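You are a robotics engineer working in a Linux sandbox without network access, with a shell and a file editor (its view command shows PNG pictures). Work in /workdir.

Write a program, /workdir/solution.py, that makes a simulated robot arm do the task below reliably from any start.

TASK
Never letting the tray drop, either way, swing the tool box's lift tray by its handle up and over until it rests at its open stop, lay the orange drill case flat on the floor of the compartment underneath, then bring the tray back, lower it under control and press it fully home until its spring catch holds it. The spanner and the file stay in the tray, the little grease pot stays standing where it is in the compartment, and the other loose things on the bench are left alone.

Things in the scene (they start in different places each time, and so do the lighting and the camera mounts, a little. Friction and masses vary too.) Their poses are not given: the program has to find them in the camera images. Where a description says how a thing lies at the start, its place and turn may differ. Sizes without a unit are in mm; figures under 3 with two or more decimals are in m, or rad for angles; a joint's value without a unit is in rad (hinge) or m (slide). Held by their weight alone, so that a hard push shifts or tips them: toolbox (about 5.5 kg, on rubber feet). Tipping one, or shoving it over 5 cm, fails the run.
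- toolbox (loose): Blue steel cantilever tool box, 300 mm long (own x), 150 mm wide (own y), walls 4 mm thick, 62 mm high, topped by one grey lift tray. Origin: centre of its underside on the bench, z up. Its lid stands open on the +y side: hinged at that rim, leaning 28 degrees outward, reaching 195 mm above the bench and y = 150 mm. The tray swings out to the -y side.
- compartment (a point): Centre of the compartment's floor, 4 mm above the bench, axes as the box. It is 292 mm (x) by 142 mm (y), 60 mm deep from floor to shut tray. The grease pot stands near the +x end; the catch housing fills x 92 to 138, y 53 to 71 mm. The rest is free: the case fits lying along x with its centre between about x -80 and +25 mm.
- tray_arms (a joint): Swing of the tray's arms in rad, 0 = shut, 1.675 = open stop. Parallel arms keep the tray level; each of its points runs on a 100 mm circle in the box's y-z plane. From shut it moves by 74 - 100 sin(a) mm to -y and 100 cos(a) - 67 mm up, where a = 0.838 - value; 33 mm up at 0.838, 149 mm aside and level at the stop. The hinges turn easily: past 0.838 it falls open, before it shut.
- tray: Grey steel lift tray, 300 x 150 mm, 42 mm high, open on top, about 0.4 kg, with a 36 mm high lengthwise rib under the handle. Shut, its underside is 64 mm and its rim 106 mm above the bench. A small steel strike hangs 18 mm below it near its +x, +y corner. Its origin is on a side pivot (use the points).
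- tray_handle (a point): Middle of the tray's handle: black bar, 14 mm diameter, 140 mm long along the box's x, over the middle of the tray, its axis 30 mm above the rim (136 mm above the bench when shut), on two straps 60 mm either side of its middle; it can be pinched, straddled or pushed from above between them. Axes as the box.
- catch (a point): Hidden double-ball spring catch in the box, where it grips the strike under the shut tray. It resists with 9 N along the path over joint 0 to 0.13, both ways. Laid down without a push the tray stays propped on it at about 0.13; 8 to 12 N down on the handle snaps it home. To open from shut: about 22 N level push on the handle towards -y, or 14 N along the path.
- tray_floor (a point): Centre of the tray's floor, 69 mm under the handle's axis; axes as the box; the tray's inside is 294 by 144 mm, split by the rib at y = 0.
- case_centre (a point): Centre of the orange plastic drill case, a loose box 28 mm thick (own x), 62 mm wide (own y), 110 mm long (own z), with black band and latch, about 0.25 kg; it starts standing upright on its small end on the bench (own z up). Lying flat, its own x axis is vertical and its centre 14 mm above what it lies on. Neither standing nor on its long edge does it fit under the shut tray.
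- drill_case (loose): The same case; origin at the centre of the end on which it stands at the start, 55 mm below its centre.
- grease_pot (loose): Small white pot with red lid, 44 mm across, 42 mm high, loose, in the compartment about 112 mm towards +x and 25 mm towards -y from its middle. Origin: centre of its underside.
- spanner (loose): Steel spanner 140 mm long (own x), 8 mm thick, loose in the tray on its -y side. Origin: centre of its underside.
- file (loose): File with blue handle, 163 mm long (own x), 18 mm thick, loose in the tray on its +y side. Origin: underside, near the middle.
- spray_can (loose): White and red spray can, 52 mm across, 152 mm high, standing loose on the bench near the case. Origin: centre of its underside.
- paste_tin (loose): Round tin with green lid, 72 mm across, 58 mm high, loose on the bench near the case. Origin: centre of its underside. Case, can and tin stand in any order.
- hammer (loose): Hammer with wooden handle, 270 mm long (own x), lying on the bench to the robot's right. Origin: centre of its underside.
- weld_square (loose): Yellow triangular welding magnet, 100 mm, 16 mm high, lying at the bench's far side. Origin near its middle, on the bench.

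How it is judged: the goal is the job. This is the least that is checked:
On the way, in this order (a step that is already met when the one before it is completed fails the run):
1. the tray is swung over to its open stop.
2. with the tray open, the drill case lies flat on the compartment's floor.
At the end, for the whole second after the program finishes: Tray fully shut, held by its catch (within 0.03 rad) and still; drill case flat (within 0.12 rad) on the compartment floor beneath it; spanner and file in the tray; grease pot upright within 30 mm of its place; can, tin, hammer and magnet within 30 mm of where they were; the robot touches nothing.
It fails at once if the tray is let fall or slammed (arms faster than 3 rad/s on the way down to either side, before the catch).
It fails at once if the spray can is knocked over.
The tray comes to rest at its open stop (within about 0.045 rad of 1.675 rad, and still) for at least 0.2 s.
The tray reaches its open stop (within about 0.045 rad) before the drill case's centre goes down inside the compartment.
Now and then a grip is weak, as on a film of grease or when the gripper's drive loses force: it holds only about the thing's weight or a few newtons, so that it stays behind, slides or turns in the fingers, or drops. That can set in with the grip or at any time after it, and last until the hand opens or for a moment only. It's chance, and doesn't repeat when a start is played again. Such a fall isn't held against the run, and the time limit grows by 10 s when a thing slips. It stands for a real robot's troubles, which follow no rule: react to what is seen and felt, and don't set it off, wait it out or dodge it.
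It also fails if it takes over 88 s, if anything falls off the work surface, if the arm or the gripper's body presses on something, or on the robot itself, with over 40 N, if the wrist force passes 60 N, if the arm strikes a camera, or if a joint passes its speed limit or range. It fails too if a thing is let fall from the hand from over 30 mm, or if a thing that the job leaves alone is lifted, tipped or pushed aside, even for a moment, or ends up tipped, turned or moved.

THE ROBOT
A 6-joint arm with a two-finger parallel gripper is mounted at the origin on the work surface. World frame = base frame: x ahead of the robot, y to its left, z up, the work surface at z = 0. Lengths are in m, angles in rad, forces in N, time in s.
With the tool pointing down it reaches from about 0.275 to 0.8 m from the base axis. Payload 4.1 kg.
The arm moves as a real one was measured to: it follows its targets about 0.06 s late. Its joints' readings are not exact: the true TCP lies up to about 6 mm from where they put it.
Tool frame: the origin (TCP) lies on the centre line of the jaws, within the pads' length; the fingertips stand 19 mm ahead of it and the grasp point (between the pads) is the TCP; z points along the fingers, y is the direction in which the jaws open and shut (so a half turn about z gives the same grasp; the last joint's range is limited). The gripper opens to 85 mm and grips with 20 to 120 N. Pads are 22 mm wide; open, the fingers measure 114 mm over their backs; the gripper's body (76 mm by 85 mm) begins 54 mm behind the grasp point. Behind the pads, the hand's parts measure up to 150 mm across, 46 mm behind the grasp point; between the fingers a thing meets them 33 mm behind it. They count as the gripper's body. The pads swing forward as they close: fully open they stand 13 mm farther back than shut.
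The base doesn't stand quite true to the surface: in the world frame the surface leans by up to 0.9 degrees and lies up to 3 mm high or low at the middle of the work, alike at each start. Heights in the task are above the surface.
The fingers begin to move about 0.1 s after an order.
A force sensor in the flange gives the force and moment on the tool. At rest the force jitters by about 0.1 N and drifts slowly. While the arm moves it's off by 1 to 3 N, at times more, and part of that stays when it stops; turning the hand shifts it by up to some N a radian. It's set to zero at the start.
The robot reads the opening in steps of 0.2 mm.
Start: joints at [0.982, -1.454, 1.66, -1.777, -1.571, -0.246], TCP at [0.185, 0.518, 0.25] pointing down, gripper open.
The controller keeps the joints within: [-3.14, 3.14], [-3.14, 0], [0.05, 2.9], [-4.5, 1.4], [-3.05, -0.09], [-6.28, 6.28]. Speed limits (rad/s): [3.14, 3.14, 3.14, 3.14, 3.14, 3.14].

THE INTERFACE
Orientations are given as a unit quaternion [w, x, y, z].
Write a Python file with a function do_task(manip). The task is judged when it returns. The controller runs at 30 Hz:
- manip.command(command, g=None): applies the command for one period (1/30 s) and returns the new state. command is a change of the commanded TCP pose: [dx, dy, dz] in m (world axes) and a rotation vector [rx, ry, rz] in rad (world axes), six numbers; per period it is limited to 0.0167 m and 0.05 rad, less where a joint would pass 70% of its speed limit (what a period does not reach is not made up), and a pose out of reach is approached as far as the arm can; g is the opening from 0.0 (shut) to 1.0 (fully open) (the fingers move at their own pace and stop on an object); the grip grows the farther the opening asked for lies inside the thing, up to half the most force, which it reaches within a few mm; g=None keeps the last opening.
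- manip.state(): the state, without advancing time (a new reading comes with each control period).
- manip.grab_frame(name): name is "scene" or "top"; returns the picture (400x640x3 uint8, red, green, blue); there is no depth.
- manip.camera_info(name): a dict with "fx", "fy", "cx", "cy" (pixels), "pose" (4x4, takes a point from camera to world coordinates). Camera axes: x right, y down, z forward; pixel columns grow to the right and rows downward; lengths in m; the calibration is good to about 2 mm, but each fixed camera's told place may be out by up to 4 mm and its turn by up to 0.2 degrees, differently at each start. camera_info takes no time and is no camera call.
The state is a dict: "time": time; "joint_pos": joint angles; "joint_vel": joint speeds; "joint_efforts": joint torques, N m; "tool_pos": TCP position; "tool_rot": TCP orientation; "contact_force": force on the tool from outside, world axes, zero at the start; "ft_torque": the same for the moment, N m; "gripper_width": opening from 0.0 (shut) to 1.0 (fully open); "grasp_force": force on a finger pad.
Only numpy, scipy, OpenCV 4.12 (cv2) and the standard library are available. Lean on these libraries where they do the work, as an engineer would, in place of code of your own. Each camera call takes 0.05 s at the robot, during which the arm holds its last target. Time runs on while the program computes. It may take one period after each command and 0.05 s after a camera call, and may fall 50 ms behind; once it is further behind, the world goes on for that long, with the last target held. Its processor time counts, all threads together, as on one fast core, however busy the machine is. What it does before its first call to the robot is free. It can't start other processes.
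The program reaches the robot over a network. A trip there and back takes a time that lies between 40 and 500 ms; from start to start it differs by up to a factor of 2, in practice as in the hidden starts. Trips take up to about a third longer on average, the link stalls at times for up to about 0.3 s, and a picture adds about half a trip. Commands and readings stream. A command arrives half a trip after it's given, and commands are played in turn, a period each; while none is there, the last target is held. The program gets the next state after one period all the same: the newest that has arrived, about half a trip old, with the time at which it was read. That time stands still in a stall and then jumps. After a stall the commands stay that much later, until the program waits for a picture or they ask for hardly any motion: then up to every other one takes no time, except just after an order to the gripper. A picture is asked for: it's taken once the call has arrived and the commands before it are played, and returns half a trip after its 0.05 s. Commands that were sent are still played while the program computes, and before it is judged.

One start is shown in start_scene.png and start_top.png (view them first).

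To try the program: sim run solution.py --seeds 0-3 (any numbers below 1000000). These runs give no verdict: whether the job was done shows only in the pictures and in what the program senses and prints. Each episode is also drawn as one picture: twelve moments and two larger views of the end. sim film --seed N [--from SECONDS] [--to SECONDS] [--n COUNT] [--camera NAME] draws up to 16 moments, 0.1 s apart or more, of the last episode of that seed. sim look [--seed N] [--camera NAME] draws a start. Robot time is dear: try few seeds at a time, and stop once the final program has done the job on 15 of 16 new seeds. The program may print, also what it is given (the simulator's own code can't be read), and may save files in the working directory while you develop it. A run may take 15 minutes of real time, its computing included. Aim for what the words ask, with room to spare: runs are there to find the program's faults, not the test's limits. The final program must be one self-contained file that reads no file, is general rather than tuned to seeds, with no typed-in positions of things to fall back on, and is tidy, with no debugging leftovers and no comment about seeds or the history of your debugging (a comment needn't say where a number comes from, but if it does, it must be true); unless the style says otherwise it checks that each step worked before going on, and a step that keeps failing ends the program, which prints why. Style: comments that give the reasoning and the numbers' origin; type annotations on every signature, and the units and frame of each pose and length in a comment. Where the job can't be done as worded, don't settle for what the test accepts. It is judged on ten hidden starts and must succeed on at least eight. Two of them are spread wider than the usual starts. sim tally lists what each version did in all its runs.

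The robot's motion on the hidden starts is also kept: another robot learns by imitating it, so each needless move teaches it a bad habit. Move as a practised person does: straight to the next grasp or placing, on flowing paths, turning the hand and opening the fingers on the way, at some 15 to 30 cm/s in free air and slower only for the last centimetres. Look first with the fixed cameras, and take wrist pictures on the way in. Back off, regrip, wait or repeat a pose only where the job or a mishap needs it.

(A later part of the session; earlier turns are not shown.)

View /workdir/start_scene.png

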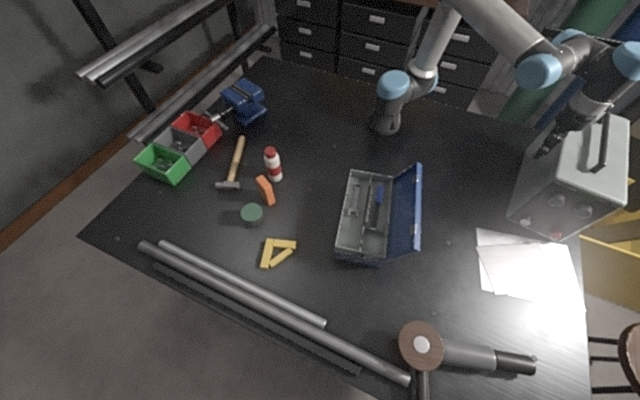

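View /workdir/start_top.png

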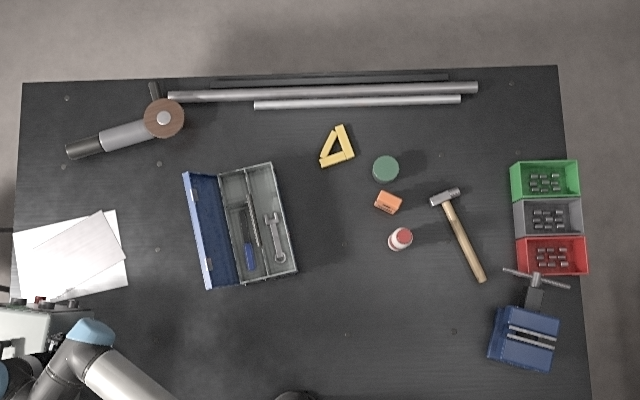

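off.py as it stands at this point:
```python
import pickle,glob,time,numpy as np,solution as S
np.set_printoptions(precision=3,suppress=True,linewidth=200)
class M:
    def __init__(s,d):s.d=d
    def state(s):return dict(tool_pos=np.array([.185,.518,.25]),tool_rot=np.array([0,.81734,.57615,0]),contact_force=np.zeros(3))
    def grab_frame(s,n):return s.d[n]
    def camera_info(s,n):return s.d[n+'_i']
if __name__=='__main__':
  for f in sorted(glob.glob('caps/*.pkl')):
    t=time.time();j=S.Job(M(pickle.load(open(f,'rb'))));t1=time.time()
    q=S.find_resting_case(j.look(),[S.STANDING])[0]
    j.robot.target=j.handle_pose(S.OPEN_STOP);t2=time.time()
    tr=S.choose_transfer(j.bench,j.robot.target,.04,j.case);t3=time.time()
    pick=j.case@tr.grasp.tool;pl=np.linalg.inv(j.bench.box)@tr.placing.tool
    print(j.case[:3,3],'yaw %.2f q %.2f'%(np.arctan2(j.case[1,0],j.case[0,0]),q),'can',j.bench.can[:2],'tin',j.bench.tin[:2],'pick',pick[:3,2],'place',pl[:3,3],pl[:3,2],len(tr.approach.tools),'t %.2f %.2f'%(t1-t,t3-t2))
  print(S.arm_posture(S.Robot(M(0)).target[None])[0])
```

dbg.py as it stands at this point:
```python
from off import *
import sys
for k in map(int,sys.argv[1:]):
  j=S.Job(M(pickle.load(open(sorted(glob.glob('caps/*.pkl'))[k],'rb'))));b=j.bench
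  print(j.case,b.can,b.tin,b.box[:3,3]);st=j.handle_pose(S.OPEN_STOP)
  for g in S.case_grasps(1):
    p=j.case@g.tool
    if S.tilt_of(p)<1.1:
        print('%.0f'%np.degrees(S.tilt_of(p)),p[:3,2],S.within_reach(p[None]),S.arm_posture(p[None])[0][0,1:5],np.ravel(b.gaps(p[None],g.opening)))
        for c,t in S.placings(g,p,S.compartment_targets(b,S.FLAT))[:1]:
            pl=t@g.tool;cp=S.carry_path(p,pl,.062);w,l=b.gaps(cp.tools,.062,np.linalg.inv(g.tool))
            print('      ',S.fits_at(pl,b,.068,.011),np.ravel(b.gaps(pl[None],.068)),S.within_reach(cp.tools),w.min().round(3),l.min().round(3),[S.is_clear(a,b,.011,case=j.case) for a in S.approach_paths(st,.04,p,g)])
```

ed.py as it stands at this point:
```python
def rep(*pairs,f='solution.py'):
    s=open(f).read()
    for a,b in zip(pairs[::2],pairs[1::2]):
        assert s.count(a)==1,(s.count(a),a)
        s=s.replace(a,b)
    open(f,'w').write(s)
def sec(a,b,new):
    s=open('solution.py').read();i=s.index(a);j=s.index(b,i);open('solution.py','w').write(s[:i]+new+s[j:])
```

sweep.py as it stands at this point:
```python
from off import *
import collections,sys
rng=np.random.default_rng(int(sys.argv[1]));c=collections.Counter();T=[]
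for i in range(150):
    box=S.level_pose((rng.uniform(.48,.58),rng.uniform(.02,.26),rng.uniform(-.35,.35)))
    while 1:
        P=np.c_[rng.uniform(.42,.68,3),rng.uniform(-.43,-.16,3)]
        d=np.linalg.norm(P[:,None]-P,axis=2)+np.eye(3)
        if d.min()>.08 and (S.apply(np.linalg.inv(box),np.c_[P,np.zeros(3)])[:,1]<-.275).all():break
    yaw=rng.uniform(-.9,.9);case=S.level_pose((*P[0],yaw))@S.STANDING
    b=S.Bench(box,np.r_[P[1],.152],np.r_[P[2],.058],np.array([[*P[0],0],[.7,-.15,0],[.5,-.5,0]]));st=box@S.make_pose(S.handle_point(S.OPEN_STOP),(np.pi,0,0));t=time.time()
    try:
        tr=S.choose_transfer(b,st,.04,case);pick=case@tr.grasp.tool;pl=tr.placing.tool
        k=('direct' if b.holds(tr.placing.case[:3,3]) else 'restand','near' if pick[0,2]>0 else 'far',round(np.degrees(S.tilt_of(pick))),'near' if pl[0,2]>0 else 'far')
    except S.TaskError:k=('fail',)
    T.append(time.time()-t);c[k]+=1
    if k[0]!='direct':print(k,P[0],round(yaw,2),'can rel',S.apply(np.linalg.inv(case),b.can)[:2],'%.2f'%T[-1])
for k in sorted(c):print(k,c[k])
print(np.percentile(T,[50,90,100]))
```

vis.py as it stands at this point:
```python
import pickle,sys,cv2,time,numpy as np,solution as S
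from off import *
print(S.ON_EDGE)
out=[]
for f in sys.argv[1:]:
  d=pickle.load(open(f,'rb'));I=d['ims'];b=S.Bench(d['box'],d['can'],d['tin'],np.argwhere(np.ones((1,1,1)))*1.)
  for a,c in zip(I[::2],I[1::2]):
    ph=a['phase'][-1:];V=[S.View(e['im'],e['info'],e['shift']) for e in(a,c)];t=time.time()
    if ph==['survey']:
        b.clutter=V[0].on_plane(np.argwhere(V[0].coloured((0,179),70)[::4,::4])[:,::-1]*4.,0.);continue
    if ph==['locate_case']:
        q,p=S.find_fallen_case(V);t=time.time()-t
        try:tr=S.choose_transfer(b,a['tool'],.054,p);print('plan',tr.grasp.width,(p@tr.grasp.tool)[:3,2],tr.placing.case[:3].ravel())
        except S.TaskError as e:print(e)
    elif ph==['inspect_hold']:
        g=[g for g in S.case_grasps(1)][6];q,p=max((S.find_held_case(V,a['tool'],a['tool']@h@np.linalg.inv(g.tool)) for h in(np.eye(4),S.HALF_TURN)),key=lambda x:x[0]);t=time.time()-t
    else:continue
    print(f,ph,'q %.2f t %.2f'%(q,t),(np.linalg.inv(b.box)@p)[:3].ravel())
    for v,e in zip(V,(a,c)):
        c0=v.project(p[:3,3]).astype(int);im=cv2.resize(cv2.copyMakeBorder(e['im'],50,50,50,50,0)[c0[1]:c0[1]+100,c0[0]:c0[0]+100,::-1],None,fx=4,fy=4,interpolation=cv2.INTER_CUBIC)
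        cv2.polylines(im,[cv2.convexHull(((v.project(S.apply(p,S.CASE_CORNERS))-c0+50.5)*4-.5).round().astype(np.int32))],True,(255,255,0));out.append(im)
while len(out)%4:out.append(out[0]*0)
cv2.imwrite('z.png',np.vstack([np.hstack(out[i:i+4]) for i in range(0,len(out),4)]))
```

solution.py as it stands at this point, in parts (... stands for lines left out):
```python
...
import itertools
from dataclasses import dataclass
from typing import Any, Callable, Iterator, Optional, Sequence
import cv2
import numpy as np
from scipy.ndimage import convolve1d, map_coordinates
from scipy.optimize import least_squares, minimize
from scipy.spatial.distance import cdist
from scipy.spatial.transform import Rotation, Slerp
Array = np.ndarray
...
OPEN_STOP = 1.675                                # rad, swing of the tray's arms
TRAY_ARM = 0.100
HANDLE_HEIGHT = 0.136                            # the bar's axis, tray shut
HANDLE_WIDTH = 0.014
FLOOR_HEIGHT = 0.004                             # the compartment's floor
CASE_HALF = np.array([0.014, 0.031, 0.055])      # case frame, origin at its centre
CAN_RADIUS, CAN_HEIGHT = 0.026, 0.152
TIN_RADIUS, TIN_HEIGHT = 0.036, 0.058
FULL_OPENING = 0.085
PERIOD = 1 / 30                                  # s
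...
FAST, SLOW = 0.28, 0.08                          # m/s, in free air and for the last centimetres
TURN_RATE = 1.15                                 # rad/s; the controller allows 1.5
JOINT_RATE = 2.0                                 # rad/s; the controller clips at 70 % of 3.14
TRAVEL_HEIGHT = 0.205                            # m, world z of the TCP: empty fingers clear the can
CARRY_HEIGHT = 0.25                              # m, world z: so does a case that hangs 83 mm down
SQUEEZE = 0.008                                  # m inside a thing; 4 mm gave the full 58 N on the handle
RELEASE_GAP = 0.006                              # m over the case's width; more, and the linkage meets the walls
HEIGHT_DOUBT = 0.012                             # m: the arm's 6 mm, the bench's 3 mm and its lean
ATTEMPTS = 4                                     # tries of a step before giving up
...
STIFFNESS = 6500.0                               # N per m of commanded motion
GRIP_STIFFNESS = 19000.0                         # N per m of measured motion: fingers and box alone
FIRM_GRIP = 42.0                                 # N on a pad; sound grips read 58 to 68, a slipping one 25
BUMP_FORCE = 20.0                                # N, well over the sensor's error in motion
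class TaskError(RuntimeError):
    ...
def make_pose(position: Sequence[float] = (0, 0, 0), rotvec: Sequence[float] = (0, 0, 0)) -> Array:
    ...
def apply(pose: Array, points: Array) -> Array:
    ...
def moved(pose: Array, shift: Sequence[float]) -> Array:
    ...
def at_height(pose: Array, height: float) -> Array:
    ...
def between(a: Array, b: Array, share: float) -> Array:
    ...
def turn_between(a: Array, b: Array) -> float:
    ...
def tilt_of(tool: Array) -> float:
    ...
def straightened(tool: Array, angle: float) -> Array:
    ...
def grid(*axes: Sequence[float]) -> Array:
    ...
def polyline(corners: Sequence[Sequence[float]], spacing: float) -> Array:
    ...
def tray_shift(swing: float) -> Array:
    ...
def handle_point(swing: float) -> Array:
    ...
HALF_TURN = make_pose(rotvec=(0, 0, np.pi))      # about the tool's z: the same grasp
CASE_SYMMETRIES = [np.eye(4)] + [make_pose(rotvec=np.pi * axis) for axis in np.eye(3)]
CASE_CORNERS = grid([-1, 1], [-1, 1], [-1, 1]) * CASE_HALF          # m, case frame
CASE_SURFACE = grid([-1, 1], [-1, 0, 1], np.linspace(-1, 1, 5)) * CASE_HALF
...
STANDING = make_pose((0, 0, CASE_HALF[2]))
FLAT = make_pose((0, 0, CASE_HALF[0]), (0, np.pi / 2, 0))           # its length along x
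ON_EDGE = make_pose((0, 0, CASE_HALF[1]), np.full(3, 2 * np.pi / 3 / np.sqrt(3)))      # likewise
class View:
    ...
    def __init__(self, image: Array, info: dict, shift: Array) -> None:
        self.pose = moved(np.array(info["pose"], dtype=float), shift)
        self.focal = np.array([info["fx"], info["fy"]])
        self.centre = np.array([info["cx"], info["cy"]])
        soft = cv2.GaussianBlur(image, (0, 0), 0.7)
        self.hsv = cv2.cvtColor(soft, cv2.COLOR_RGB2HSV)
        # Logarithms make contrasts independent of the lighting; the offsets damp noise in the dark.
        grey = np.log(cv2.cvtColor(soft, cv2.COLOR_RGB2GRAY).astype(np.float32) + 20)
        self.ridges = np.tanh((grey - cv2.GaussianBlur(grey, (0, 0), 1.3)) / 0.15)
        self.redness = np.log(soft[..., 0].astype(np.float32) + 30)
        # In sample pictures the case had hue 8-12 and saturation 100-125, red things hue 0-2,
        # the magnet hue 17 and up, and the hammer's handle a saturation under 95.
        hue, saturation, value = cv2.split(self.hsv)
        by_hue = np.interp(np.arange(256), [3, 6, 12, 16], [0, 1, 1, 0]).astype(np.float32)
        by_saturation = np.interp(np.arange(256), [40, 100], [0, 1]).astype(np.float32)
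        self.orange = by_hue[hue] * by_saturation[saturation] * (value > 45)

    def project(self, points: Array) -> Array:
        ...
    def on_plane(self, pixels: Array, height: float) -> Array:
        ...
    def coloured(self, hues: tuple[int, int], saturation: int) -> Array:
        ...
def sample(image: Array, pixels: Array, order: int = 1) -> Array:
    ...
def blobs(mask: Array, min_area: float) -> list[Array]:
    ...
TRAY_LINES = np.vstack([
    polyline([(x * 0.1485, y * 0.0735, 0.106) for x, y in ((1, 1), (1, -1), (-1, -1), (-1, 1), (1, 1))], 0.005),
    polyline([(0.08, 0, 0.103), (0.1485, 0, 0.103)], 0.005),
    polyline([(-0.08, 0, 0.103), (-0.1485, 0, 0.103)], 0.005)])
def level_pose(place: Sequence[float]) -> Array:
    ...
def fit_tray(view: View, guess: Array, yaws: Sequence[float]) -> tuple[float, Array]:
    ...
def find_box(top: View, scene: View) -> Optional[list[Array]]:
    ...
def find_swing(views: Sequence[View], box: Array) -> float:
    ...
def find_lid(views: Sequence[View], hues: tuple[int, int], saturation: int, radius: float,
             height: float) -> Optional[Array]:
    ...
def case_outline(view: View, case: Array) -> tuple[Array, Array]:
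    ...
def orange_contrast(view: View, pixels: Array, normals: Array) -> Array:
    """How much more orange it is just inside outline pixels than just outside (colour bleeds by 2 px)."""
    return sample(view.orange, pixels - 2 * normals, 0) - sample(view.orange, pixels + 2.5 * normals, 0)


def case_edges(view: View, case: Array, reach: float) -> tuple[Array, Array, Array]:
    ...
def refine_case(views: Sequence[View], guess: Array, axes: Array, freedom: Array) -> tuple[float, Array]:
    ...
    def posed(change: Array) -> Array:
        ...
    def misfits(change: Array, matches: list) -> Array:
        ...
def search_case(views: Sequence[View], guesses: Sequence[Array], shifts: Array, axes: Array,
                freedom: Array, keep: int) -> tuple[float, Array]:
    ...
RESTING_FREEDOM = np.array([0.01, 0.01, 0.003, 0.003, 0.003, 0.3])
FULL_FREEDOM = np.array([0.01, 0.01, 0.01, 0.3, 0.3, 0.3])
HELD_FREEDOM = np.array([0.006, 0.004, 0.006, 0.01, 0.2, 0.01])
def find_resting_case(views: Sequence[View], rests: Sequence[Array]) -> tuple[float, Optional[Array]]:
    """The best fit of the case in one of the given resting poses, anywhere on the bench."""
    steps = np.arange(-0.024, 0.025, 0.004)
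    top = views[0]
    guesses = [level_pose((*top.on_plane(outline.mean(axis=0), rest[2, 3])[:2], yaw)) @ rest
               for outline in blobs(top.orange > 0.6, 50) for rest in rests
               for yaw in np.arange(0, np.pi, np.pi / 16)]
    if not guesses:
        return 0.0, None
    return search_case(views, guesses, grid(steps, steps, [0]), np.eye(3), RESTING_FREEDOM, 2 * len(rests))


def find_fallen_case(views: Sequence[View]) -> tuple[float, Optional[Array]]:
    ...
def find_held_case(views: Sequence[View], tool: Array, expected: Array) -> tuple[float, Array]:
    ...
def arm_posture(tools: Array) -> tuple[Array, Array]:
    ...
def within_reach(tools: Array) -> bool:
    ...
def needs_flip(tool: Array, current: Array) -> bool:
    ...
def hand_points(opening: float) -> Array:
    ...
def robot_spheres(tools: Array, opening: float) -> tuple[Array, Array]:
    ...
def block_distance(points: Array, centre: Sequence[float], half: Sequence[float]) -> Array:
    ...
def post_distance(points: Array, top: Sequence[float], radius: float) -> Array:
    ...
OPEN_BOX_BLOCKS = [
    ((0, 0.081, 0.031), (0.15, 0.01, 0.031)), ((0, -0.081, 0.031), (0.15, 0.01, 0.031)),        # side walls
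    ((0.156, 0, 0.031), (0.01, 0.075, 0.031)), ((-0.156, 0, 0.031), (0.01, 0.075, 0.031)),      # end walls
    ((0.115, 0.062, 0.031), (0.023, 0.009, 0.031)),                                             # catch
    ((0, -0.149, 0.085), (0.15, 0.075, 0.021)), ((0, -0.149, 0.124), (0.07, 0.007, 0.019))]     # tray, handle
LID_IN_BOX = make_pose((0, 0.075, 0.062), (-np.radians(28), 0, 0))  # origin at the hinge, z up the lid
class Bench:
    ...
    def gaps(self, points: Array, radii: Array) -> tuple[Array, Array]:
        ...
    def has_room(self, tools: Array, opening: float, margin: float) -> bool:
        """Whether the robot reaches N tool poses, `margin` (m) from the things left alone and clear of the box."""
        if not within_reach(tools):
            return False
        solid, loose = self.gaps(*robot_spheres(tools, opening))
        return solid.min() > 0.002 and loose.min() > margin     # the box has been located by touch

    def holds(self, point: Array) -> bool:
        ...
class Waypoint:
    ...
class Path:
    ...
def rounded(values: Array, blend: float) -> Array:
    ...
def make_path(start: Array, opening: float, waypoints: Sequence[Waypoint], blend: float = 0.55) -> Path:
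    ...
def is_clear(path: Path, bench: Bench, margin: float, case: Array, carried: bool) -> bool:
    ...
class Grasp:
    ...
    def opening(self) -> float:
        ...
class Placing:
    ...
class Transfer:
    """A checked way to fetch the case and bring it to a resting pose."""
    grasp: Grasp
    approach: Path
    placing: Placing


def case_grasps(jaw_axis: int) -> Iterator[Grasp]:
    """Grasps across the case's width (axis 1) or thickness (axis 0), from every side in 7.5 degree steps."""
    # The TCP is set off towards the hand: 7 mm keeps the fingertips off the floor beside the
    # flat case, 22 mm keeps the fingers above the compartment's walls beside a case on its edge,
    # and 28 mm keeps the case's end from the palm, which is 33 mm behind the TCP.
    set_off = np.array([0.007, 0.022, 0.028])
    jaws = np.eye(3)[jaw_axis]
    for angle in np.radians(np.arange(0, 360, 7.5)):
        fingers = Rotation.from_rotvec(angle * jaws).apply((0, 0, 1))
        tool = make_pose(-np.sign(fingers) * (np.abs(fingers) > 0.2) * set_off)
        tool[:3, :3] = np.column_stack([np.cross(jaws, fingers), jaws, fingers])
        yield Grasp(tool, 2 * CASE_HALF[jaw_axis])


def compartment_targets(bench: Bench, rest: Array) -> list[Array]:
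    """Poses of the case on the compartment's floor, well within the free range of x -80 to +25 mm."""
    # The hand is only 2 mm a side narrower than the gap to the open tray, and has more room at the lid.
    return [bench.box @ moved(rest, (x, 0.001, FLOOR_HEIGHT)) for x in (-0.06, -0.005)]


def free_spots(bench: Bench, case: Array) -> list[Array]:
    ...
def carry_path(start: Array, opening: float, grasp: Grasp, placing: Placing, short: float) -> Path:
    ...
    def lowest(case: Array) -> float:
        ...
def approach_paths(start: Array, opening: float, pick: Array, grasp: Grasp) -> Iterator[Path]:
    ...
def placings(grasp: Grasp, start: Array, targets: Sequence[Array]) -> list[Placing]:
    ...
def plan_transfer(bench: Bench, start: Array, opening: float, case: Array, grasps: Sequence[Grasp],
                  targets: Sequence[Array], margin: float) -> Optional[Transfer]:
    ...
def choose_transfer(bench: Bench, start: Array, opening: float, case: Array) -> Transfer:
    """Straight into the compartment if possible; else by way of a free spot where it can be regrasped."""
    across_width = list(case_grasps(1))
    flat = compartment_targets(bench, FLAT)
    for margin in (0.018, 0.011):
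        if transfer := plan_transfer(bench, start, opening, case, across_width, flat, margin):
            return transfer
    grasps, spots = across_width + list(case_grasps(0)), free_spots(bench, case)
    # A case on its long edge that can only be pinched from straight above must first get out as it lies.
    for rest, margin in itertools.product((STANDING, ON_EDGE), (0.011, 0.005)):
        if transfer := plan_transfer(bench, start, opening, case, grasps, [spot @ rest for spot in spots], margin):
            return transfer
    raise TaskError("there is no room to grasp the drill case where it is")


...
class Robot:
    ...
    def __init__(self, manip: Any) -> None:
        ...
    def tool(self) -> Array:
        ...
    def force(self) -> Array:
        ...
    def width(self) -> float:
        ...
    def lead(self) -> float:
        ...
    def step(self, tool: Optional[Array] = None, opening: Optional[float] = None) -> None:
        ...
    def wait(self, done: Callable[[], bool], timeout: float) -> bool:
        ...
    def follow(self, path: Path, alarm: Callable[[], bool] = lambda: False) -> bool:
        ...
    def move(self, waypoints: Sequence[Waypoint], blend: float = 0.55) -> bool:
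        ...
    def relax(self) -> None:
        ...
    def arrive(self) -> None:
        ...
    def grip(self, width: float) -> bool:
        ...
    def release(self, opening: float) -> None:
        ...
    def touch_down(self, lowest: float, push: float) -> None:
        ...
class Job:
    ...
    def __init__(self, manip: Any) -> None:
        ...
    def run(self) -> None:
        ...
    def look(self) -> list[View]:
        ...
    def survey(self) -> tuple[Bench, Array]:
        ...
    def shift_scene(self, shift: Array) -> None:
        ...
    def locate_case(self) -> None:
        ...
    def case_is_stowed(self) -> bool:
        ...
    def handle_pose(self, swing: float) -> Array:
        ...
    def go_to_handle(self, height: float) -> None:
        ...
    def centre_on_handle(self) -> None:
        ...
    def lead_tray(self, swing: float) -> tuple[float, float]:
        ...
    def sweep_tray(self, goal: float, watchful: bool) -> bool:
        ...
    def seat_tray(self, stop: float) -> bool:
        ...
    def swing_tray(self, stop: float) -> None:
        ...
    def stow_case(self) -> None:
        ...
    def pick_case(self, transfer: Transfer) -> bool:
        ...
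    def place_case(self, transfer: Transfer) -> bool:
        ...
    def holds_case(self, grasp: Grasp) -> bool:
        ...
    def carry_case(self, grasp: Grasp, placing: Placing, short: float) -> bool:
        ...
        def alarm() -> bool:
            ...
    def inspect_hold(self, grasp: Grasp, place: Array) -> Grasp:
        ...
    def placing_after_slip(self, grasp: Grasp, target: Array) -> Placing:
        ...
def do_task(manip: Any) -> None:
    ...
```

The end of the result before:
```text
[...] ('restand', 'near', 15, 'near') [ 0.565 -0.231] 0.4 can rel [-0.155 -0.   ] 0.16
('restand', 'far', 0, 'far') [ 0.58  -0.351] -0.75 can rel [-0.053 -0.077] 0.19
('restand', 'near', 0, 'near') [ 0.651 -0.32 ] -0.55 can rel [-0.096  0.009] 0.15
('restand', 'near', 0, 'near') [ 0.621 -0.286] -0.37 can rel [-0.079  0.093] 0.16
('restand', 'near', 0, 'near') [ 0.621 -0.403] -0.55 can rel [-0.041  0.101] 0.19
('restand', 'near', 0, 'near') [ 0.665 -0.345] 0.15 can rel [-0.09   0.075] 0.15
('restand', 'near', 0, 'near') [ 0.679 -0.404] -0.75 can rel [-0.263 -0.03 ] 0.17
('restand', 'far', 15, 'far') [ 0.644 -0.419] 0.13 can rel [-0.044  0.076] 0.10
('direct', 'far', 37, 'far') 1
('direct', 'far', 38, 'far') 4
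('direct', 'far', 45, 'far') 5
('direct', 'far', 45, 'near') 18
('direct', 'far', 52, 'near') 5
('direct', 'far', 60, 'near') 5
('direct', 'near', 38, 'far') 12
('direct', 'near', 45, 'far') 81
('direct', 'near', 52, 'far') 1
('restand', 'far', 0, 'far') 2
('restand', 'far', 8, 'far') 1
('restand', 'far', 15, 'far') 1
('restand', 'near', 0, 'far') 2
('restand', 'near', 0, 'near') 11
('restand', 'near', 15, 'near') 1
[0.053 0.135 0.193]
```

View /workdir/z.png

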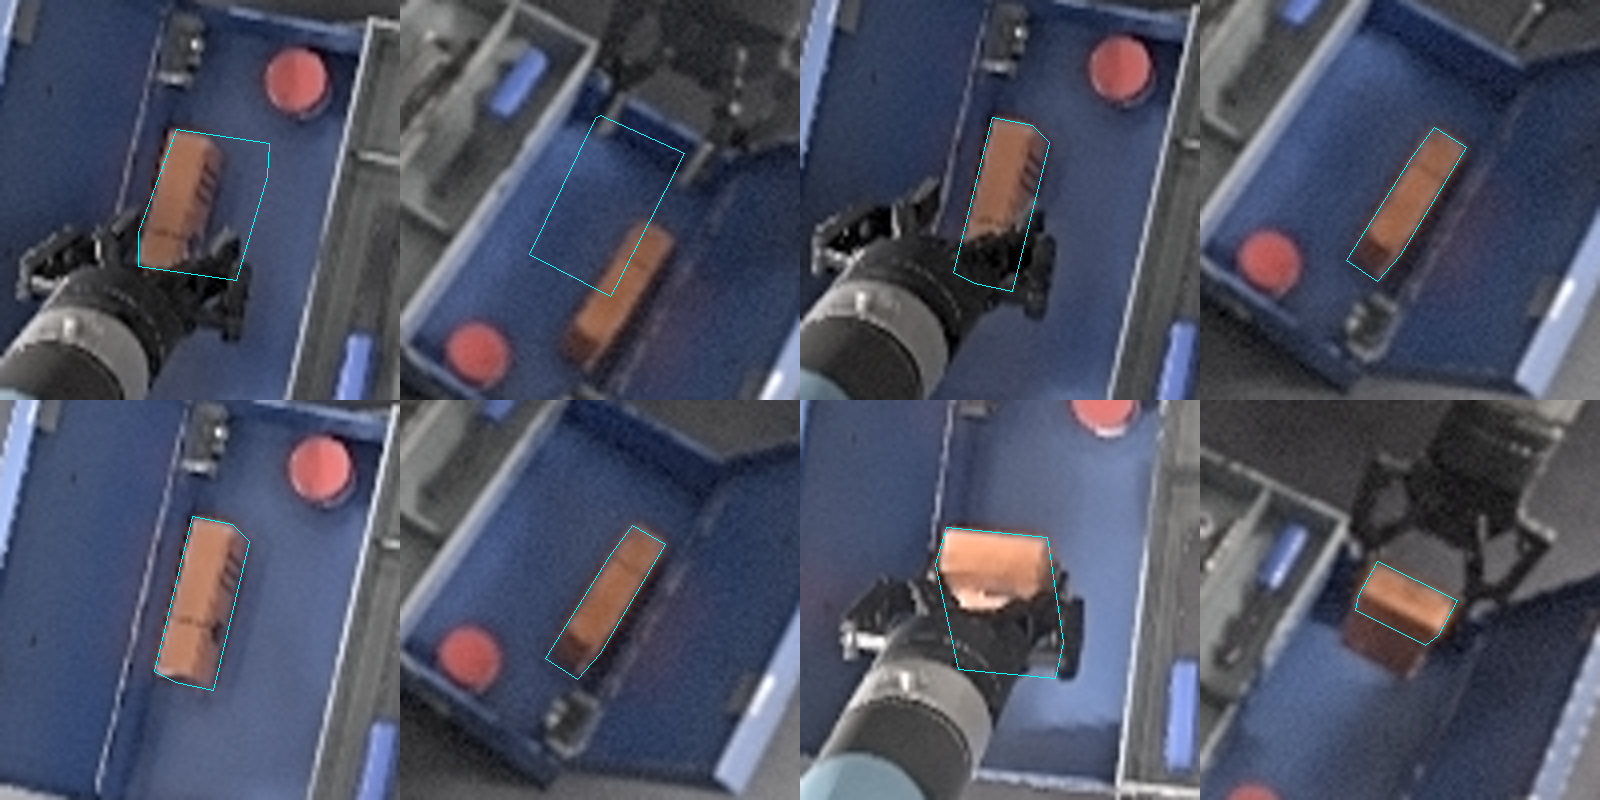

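```bash
cd /workdir; cat > dbg.py <<'E'
from off import *
import cv2
j=S.Job(M(pickle.load(open(sorted(glob.glob('caps/*.pkl'))[4],'rb'))));b=j.bench;st=j.handle_pose(S.OPEN_STOP)
for g in S.case_grasps(1):
    p=j.case@g.tool
    if .3<S.tilt_of(p)<.6 and p[0,2]<0:
        for pl in S.placings(g,p,S.compartment_targets(b,S.FLAT))[:4]:
            cp=S.carry_path(p,.062,g,pl,.012);s,l=b.gaps(*S.robot_spheres(cp.tools,.062));cs,cl=b.gaps(S.apply(cp.tools@np.linalg.inv(g.tool),S.CASE_SURFACE),0)
            fe=np.linalg.norm(cp.tools[:,None,:3,3]-cp.tools[[0,-1],:3,3],axis=2).min(1);due=np.interp(fe,[.07,.12],[.001,.008])
            print(S.tilt_of(p),pl.tool[:3,2],np.ravel(b.gaps(*S.robot_spheres(pl.tool[None],.068))),S.within_reach(cp.tools),(s-due).min(),l.min(),(cs-due)[fe>.04].min(),cl.min())
d=pickle.load(open('logs/c_686.pkl','rb'));e=d['ims'][3];v=S.View(e['im'],e['info'],e['shift']);c=v.project(S.apply(d['box'],[-.045,0,.165])).astype(int)
for k in range(3):print(v.hsv[c[1]-12:c[1]+24:2,c[0]-20:c[0]+16:2,k])
d=pickle.load(open('logs/c_673.pkl','rb'));b=S.Bench(d['box'],d['can'],d['tin'],np.array([[.5,-.5,0]]));print(len(S.free_spots(b,d['case'])))
for g in S.case_grasps(0):
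    p=d['case']@g.tool
    if S.tilt_of(p)<.8:print(S.tilt_of(p),b.gaps(*S.robot_spheres(np.array([p@S.make_pose((0,0,.003))]),g.opening)))
E
python3 dbg.py
```

```text
0.39242350597889647 [ 0.773 -0.201 -0.602] [-0.007  0.012] True 0.004999999999999936 0.044160334828405964 0.03542219129044901 0.036089529049187594
0.39242350597889647 [ 0.773 -0.201 -0.602] [-0.028  0.013] True -0.003737497347127596 0.04491422866018992 0.02606278929888054 0.04064335358703723
0.39242350597889647 [-0.773  0.201 -0.602] [0.002 0.012] True 0.004999999999999936 0.037022447565810385 0.019973579155727648 0.04064970578177037
0.39242350597889647 [-0.773  0.201 -0.602] [-0.    -0.012] True 0.004999999999999991 0.01326250265287239 0.0202746489751463 0.030818632616960554
0.52332317386352 [ 0.773 -0.201 -0.602] [-0.007  0.012] True 0.004999999999999936 0.034006318731042026 0.03800000000000003 0.03496763161593518
0.52332317386352 [ 0.773 -0.201 -0.602] [-0.028  0.013] True -0.008995288422331733 0.03476021256282598 0.029917936281125396 0.04038804394206951
0.52332317386352 [-0.773  0.201 -0.602] [0.002 0.012] True 0.004999999999999908 0.029196758573960382 0.023208915883212156 0.0403915425876864
0.52332317386352 [-0.773  0.201 -0.602] [-0.    -0.012] True 0.004999999999999964 0.00310848655550848 0.02411854056028416 0.032851214598804176
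[[114 111 115 114 114 120 140   6   0 174 162 160 150 150 150 150 150 150]
 [115 115 113 113 114 120   0   8   8   5   3 175 165 150 150 150 150 150]
 [112 112 113 114 116 156   8  10   9   9   8   5   0 170 165 158 150 150]
 [111 113 113 116 123   2  10  10  10   9   9   9   8   7   3 175 165 158]
 [112 114 115 115 131   5  10  10  10  10  10   9   9   9   8   7   3 170]
 [112 113 113 117 137   5   9   9  10  10  10  10  10  10  10   9   8   6]
 [113 112 113 117 141   0   6   8   9  10  10  10  10  10  10  10   9   9]
 [111 112 113 118 153 179   4   6   7   9  10  10  10  10  10  10  10   9]
 [112 111 114 124 165   0   3   4   6   7   8   9   9  10  10  10  10   8]
 [111 111 113 128 169   0   3   3   3   5   5   7   8   9  10  10   9   3]
 [110 111 114 128 169 179   1   1   1   2   2   4   7   7   8   7   4 155]
 [110 111 113 124 160 176   0   1   1   1   1   2   3   3   2 170 139 120]
 [110 111 111 116 128 155 172 176 179   1   1   2   1 176 157 125 118 116]
 [110 110 111 112 114 119 134 155 171 179   1   3 178 164 128 115 114 114]
 [111 110 110 110 111 112 115 121 136 163 175 178 169 135 117 113 112 112]
 [110 111 110 110 110 111 112 112 116 126 147 161 139 120 113 113 113 112]
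 [110 110 110 111 111 111 111 112 113 115 120 125 120 114 113 113 114 113]
 [110 111 111 111 110 111 111 112 112 112 113 115 114 113 113 112 113 114]]
[[ 14  11  21  74  43  21  14  17  14  15  16   9   9   9   9   8   5   5]
 [ 11  19  52 114  85  36  27  52  59  49  29  18  12   6   8   8   8   8]
 [ 17  36  93 118  82  28  76  81  86  85  73  50  25  17  11  11   8   5]
 [ 29  56 113 102  54  54  97 103 111 106  96  86  66  45  27  16  11  11]
 [ 45  90 136 105  49  74  94 108 122 123 117 112 100  88  72  53  31  15]
 [ 66 113 108  98  46  67 101 110 117 120 122 126 123 111  96  84  69  39]
 [107 123 113  92  46  55 111 126 123 113 113 120 125 124 118 107  91  73]
 [125 120 104  77  40  62  94 117 135 133 120 112 112 121 122 116  95  91]
 [123 122 102  67  46  71  89  99 109 126 139 134 122 115 113 104  97  98]
 [ 99 100  94  54  53  73  87  92  94  98 108 123 140 139 118  92 101  92]
 [ 99  92  74  49  58  73  84  83  83  88  88  96 112 124 117  86  86  48]
 [ 99  93  81  57  48  62  70  77  83  82  82  86  91  84  72  61  55  67]
 [103  98  86  67  48  38  58  72  77  80  83  84  76  56  42  71  83  93]
 [105 102  94  84  67  49  46  47  61  75  79  85  61  30  49  84  96  89]
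 [102 100 100  95  86  77  62  48  39  46  66  67  41  31  66  78  90  93]
 [103 100  98  96  91  88  78  70  55  40  34  36  29  46  74  84  77  81]
 [102 100  99  98  96  91  83  80  72  61  48  42  47  63  75  79  79  78]
 [103 100  99  97  97  91  87  84  80  76  69  59  63  70  74  72  77  71]]
[[ 92 165 132  55  89 107  56  76  89  87  81  83  88  86  89  93  94  94]
 [141 163  88  49  57  56  57  94  95  89  87  87  88  86  90  90  94  98]
 [169 136  63  52  50  45  77 136 149 132 108  96  91  92  93  91  95  95]
 [152 100  52  50  47  61 113 171 179 175 162 133 112 102  96  95  95  97]
 [126  68  43  46  42  76 152 191 188 185 183 166 150 134 121 105  99  99]
 [ 97  54  52  47  50  95 141 176 189 193 190 176 168 173 172 158 125 104]
 [ 67  54  54  50  56  97 101 121 151 182 198 192 185 187 190 188 163 109]
 [ 63  64  64  56  63  91  95  96 100 119 153 184 202 201 202 205 193 106]
 [ 77  71  70  61  78  83  89  90  89  87  92 116 153 187 206 219 176  81]
 [116 105  87  76  82  87  88  83  81  81  80  83  93 114 156 191 119  50]
 [137 136 124  94  83  87  85  83  80  75  75  77  82  84  94 110  62  32]
 [141 142 133  99  79  90  87  83  77  75  75  77  76  79  71  50  37  38]
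 [143 143 143 130 106  87  79  78  73  73  74  76  77  77  55  43  43  44]
 [141 142 146 146 140 124  95  71  71  68  74  72  79  92  62  58  53  57]
 [142 146 146 147 148 143 135 112  85  67  66  69  87  83  70  72  65  63]
 [143 145 146 146 148 145 143 132 116  89  67  77  98  83  79  76  76  72]
 [143 143 141 140 138 137 135 125 113 100  79  79  87  85  85  81  77  72]
 [141 140 139 137 132 126 120 109  99  91  81  82  85  84  83  81  76  75]]
6
0.7854076771010847 (array([-0.01]), array([0.078]))
0.6545079862528969 (array([-0.01]), array([0.095]))
0.5236082966686049 (array([-0.01]), array([0.097]))
0.392708609633581 (array([-0.009]), array([0.098]))
0.2618089289950464 (array([-0.009]), array([0.1]))
0.13090927397294624 (array([-0.009]), array([0.076]))
0.00014218634849232832 (array([-0.01]), array([0.075]))
0.1308902667031563 (array([-0.01]), array([0.067]))
0.26178992171688475 (array([-0.009]), array([0.048]))
0.3926896023538694 (array([-0.01]), array([0.04]))
0.5235892893883527 (array([-0.009]), array([0.032]))
0.654488978972396 (array([-0.01]), array([0.024]))
0.78538866982045 (array([-0.01]), array([0.016]))
```

```bash
cd /workdir; python3 - <<'E'
from ed import *
rep('''        by_hue = np.interp(np.arange(256), [3, 6, 12, 16], [0, 1, 1, 0]).astype(np.float32)
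        by_saturation = np.interp(np.arange(256), [40, 100], [0, 1]).astype(np.float32)
        self.orange = by_hue[hue] * by_saturation[saturation] * (value > 45)
''','''        self.orange = (hue >= 5) & (hue <= 13) & (saturation > 75) & (value > 45)
        # Its shaded faces turn dull red in the box's blue light, so its outline is judged more leniently.
        by_hue = np.interp(np.arange(256), [12, 16, 172, 178], [1, 0, 0, 1]).astype(np.float32)
        by_saturation = np.interp(np.arange(256), [35, 90], [0, 1]).astype(np.float32)
        self.warmth = by_hue[hue] * by_saturation[saturation] * (value > 35)
''','sample(view.orange, pixels - 2 * normals, 0) - sample(view.orange, pixels + 2.5 * normals, 0)','sample(view.warmth, pixels - 2 * normals, 0) - sample(view.warmth, pixels + 2.5 * normals, 0)',
'blobs(top.orange > 0.6, 50)','blobs(top.orange, 50)',
'solid.min() > 0.002 and','solid.min() > 0.0015 and',
'''    # The hand is only 2 mm a side narrower than the gap to the open tray, and has more room at the lid.
    return [bench.box @ moved(rest, (x, 0.001, FLOOR_HEIGHT))''','''    # On the centre line, since the hand's linkage has only about 3 mm a side between the walls.
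    return [bench.box @ moved(rest, (x, 0, FLOOR_HEIGHT))''')
sec('def case_grasps','def compartment_targets','''def case_grasps(jaw_axis: int, set_off: Sequence[float]) -> list[Grasp]:
    """Grasps across the case's width (axis 1) or thickness (axis 0), from every side in 7.5 degree steps.

    The TCP is set off from the case's centre towards the hand by `set_off` (m, along the case's axes).
    """
    jaws, grasps = np.eye(3)[jaw_axis], []
    for angle in np.radians(np.arange(0, 360, 7.5)):
        fingers = Rotation.from_rotvec(angle * jaws).apply((0, 0, 1))
        tool = make_pose(-np.sign(fingers) * (np.abs(fingers) > 0.2) * set_off)
        tool[:3, :3] = np.column_stack([np.cross(jaws, fingers), jaws, fingers])
        grasps.append(Grasp(tool, 2 * CASE_HALF[jaw_axis]))
    return grasps


# 7 mm keeps the fingertips off the floor beside the flat case, and 28 mm keeps the case's end
# from the palm, which is 33 mm behind the TCP.
WIDE_GRASPS = case_grasps(1, (0.007, 0, 0.028))
# Pinches only serve to move an awkwardly placed case. The shallow ones take its edge with
# 12 mm of fingertip, which keeps the linkage above the box's walls.
PINCHES = case_grasps(0, (0, 0.018, 0.028))
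SHALLOW_PINCHES = case_grasps(0, (0, 0.038, 0.028))


''')
rep('''    across_width = list(case_grasps(1))
''','','case, across_width, flat, margin','case, WIDE_GRASPS, flat, margin',
'grasps, spots = across_width + list(case_grasps(0)), free_spots(bench, case)','spots = free_spots(bench, case)',
'''    for rest, margin in itertools.product((STANDING, ON_EDGE), (0.011, 0.005)):
''','''    ways = [(WIDE_GRASPS + PINCHES, STANDING), (PINCHES, ON_EDGE), (SHALLOW_PINCHES, ON_EDGE)]
    for (grasps, rest), margin in itertools.product(ways, (0.011, 0.005)):
''')
rep('[g for g in S.case_grasps(1)][6]','S.WIDE_GRASPS[6]',f='vis.py')
E
export OMP_NUM_THREADS=1; python3 vis.py logs/c_* logs/a_953.pkl; python3 off.py; python3 sweep.py 1 | grep -v 'can rel'
```

View /workdir/z.png

```text
[[ 0.    -0.     1.     0.   ]
 [ 1.     0.    -0.     0.   ]
 [-0.     1.     0.     0.031]
 [ 0.     0.     0.     1.   ]]
logs/c_673.pkl ['inspect_hold'] q 0.17 t 0.17 [-0.125 -0.     0.992 -0.013  0.     1.     0.    -0.    -0.992  0.    -0.125  0.139]
there is no room to grasp the drill case where it is
logs/c_673.pkl ['locate_case'] q 0.62 t 0.90 [-0.006  0.    -1.     0.001 -1.    -0.     0.006  0.041 -0.     1.     0.     0.033]
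there is no room to grasp the drill case where it is
logs/c_673.pkl ['locate_case'] q 0.72 t 1.01 [-0.005 -0.    -1.     0.002 -1.    -0.001  0.005  0.041 -0.001  1.    -0.     0.035]
logs/c_686.pkl ['inspect_hold'] q 0.46 t 0.16 [ 0.994 -0.004 -0.111 -0.026 -0.004 -1.     0.006  0.002 -0.111 -0.006 -0.994  0.157]
plan 0.062 [-0.786  0.097 -0.611] [-0.     0.289 -0.957  0.558  0.     0.957  0.289  0.192  1.     0.    -0.     0.018]
logs/a_953.pkl ['locate_case'] q 0.83 t 0.25 [ 0.985 -0.17  -0.002 -0.014  0.17   0.985 -0.001 -0.373  0.002  0.001  1.     0.056]
[ 0.528 -0.258  0.056] yaw 2.95 q 0.90 can [ 0.655 -0.282] tin [ 0.547 -0.369] pick [ 0.695 -0.136 -0.706] place [-0.032 -0.     0.025] [-0.707 -0.    -0.707] 68 t 0.17 0.04
[ 0.523 -0.27   0.056] yaw 0.06 q 0.80 can [ 0.629 -0.225] tin [ 0.425 -0.229] pick [ 0.607  0.039 -0.793] place [-0.032 -0.     0.025] [-0.793 -0.    -0.609] 57 t 0.19 0.07
[ 0.596 -0.235  0.054] yaw 2.57 q 0.88 can [ 0.457 -0.215] tin [ 0.521 -0.371] pick [ 0.419 -0.271 -0.866] place [-0.032  0.     0.025] [-0.799 -0.    -0.602] 70 t 0.16 0.11
[ 0.439 -0.165  0.055] yaw -0.10 q 0.89 can [ 0.603 -0.267] tin [ 0.505 -0.349] pick [-0.789  0.079 -0.609] place [-0.033 -0.     0.025] [ 0.609 -0.    -0.793] 63 t 0.19 0.05
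[ 0.602 -0.333  0.054] yaw -0.14 q 0.82 can [ 0.526 -0.308] tin [ 0.445 -0.24 ] pick [-0.495  0.07  -0.866] place [-0.032 -0.     0.025] [-0.799 -0.    -0.602] 74 t 0.16 0.09
[ 0.496 -0.47   0.048] yaw 2.69 q 0.80 can [ 0.658 -0.245] tin [ 0.484 -0.27 ] pick [ 0.638 -0.309 -0.705] place [-0.032  0.     0.025] [-0.707 -0.    -0.707] 98 t 0.17 0.05
[ 0.663 -0.196  0.055] yaw 0.45 q 0.93 can [ 0.475 -0.24 ] tin [ 0.559 -0.384] pick [ 0.549  0.263 -0.794] place [-0.032  0.     0.025] [-0.793  0.    -0.609] 70 t 0.20 0.14
[ 0.52  -0.179  0.055] yaw -0.12 q 0.88 can [ 0.604 -0.239] tin [ 0.591 -0.346] pick [ 0.702 -0.085 -0.707] place [-0.032  0.     0.025] [-0.707 -0.    -0.707] 67 t 0.18 0.06
[[ 0.982 -1.453  1.66  -1.778 -1.571 -0.246]]
('direct', 'far', 22, 'far') 4
('direct', 'far', 30, 'far') 2
('direct', 'far', 37, 'far') 1
('direct', 'far', 38, 'far') 4
('direct', 'far', 45, 'far') 5
('direct', 'far', 45, 'near') 18
('direct', 'far', 52, 'near') 5
('direct', 'far', 60, 'near') 5
('direct', 'near', 23, 'far') 2
('direct', 'near', 30, 'far') 6
('direct', 'near', 38, 'far') 12
('direct', 'near', 45, 'far') 81
('direct', 'near', 52, 'far') 1
('restand', 'near', 0, 'far') 2
('restand', 'near', 0, 'near') 2
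[0.057 0.09  0.181]
```

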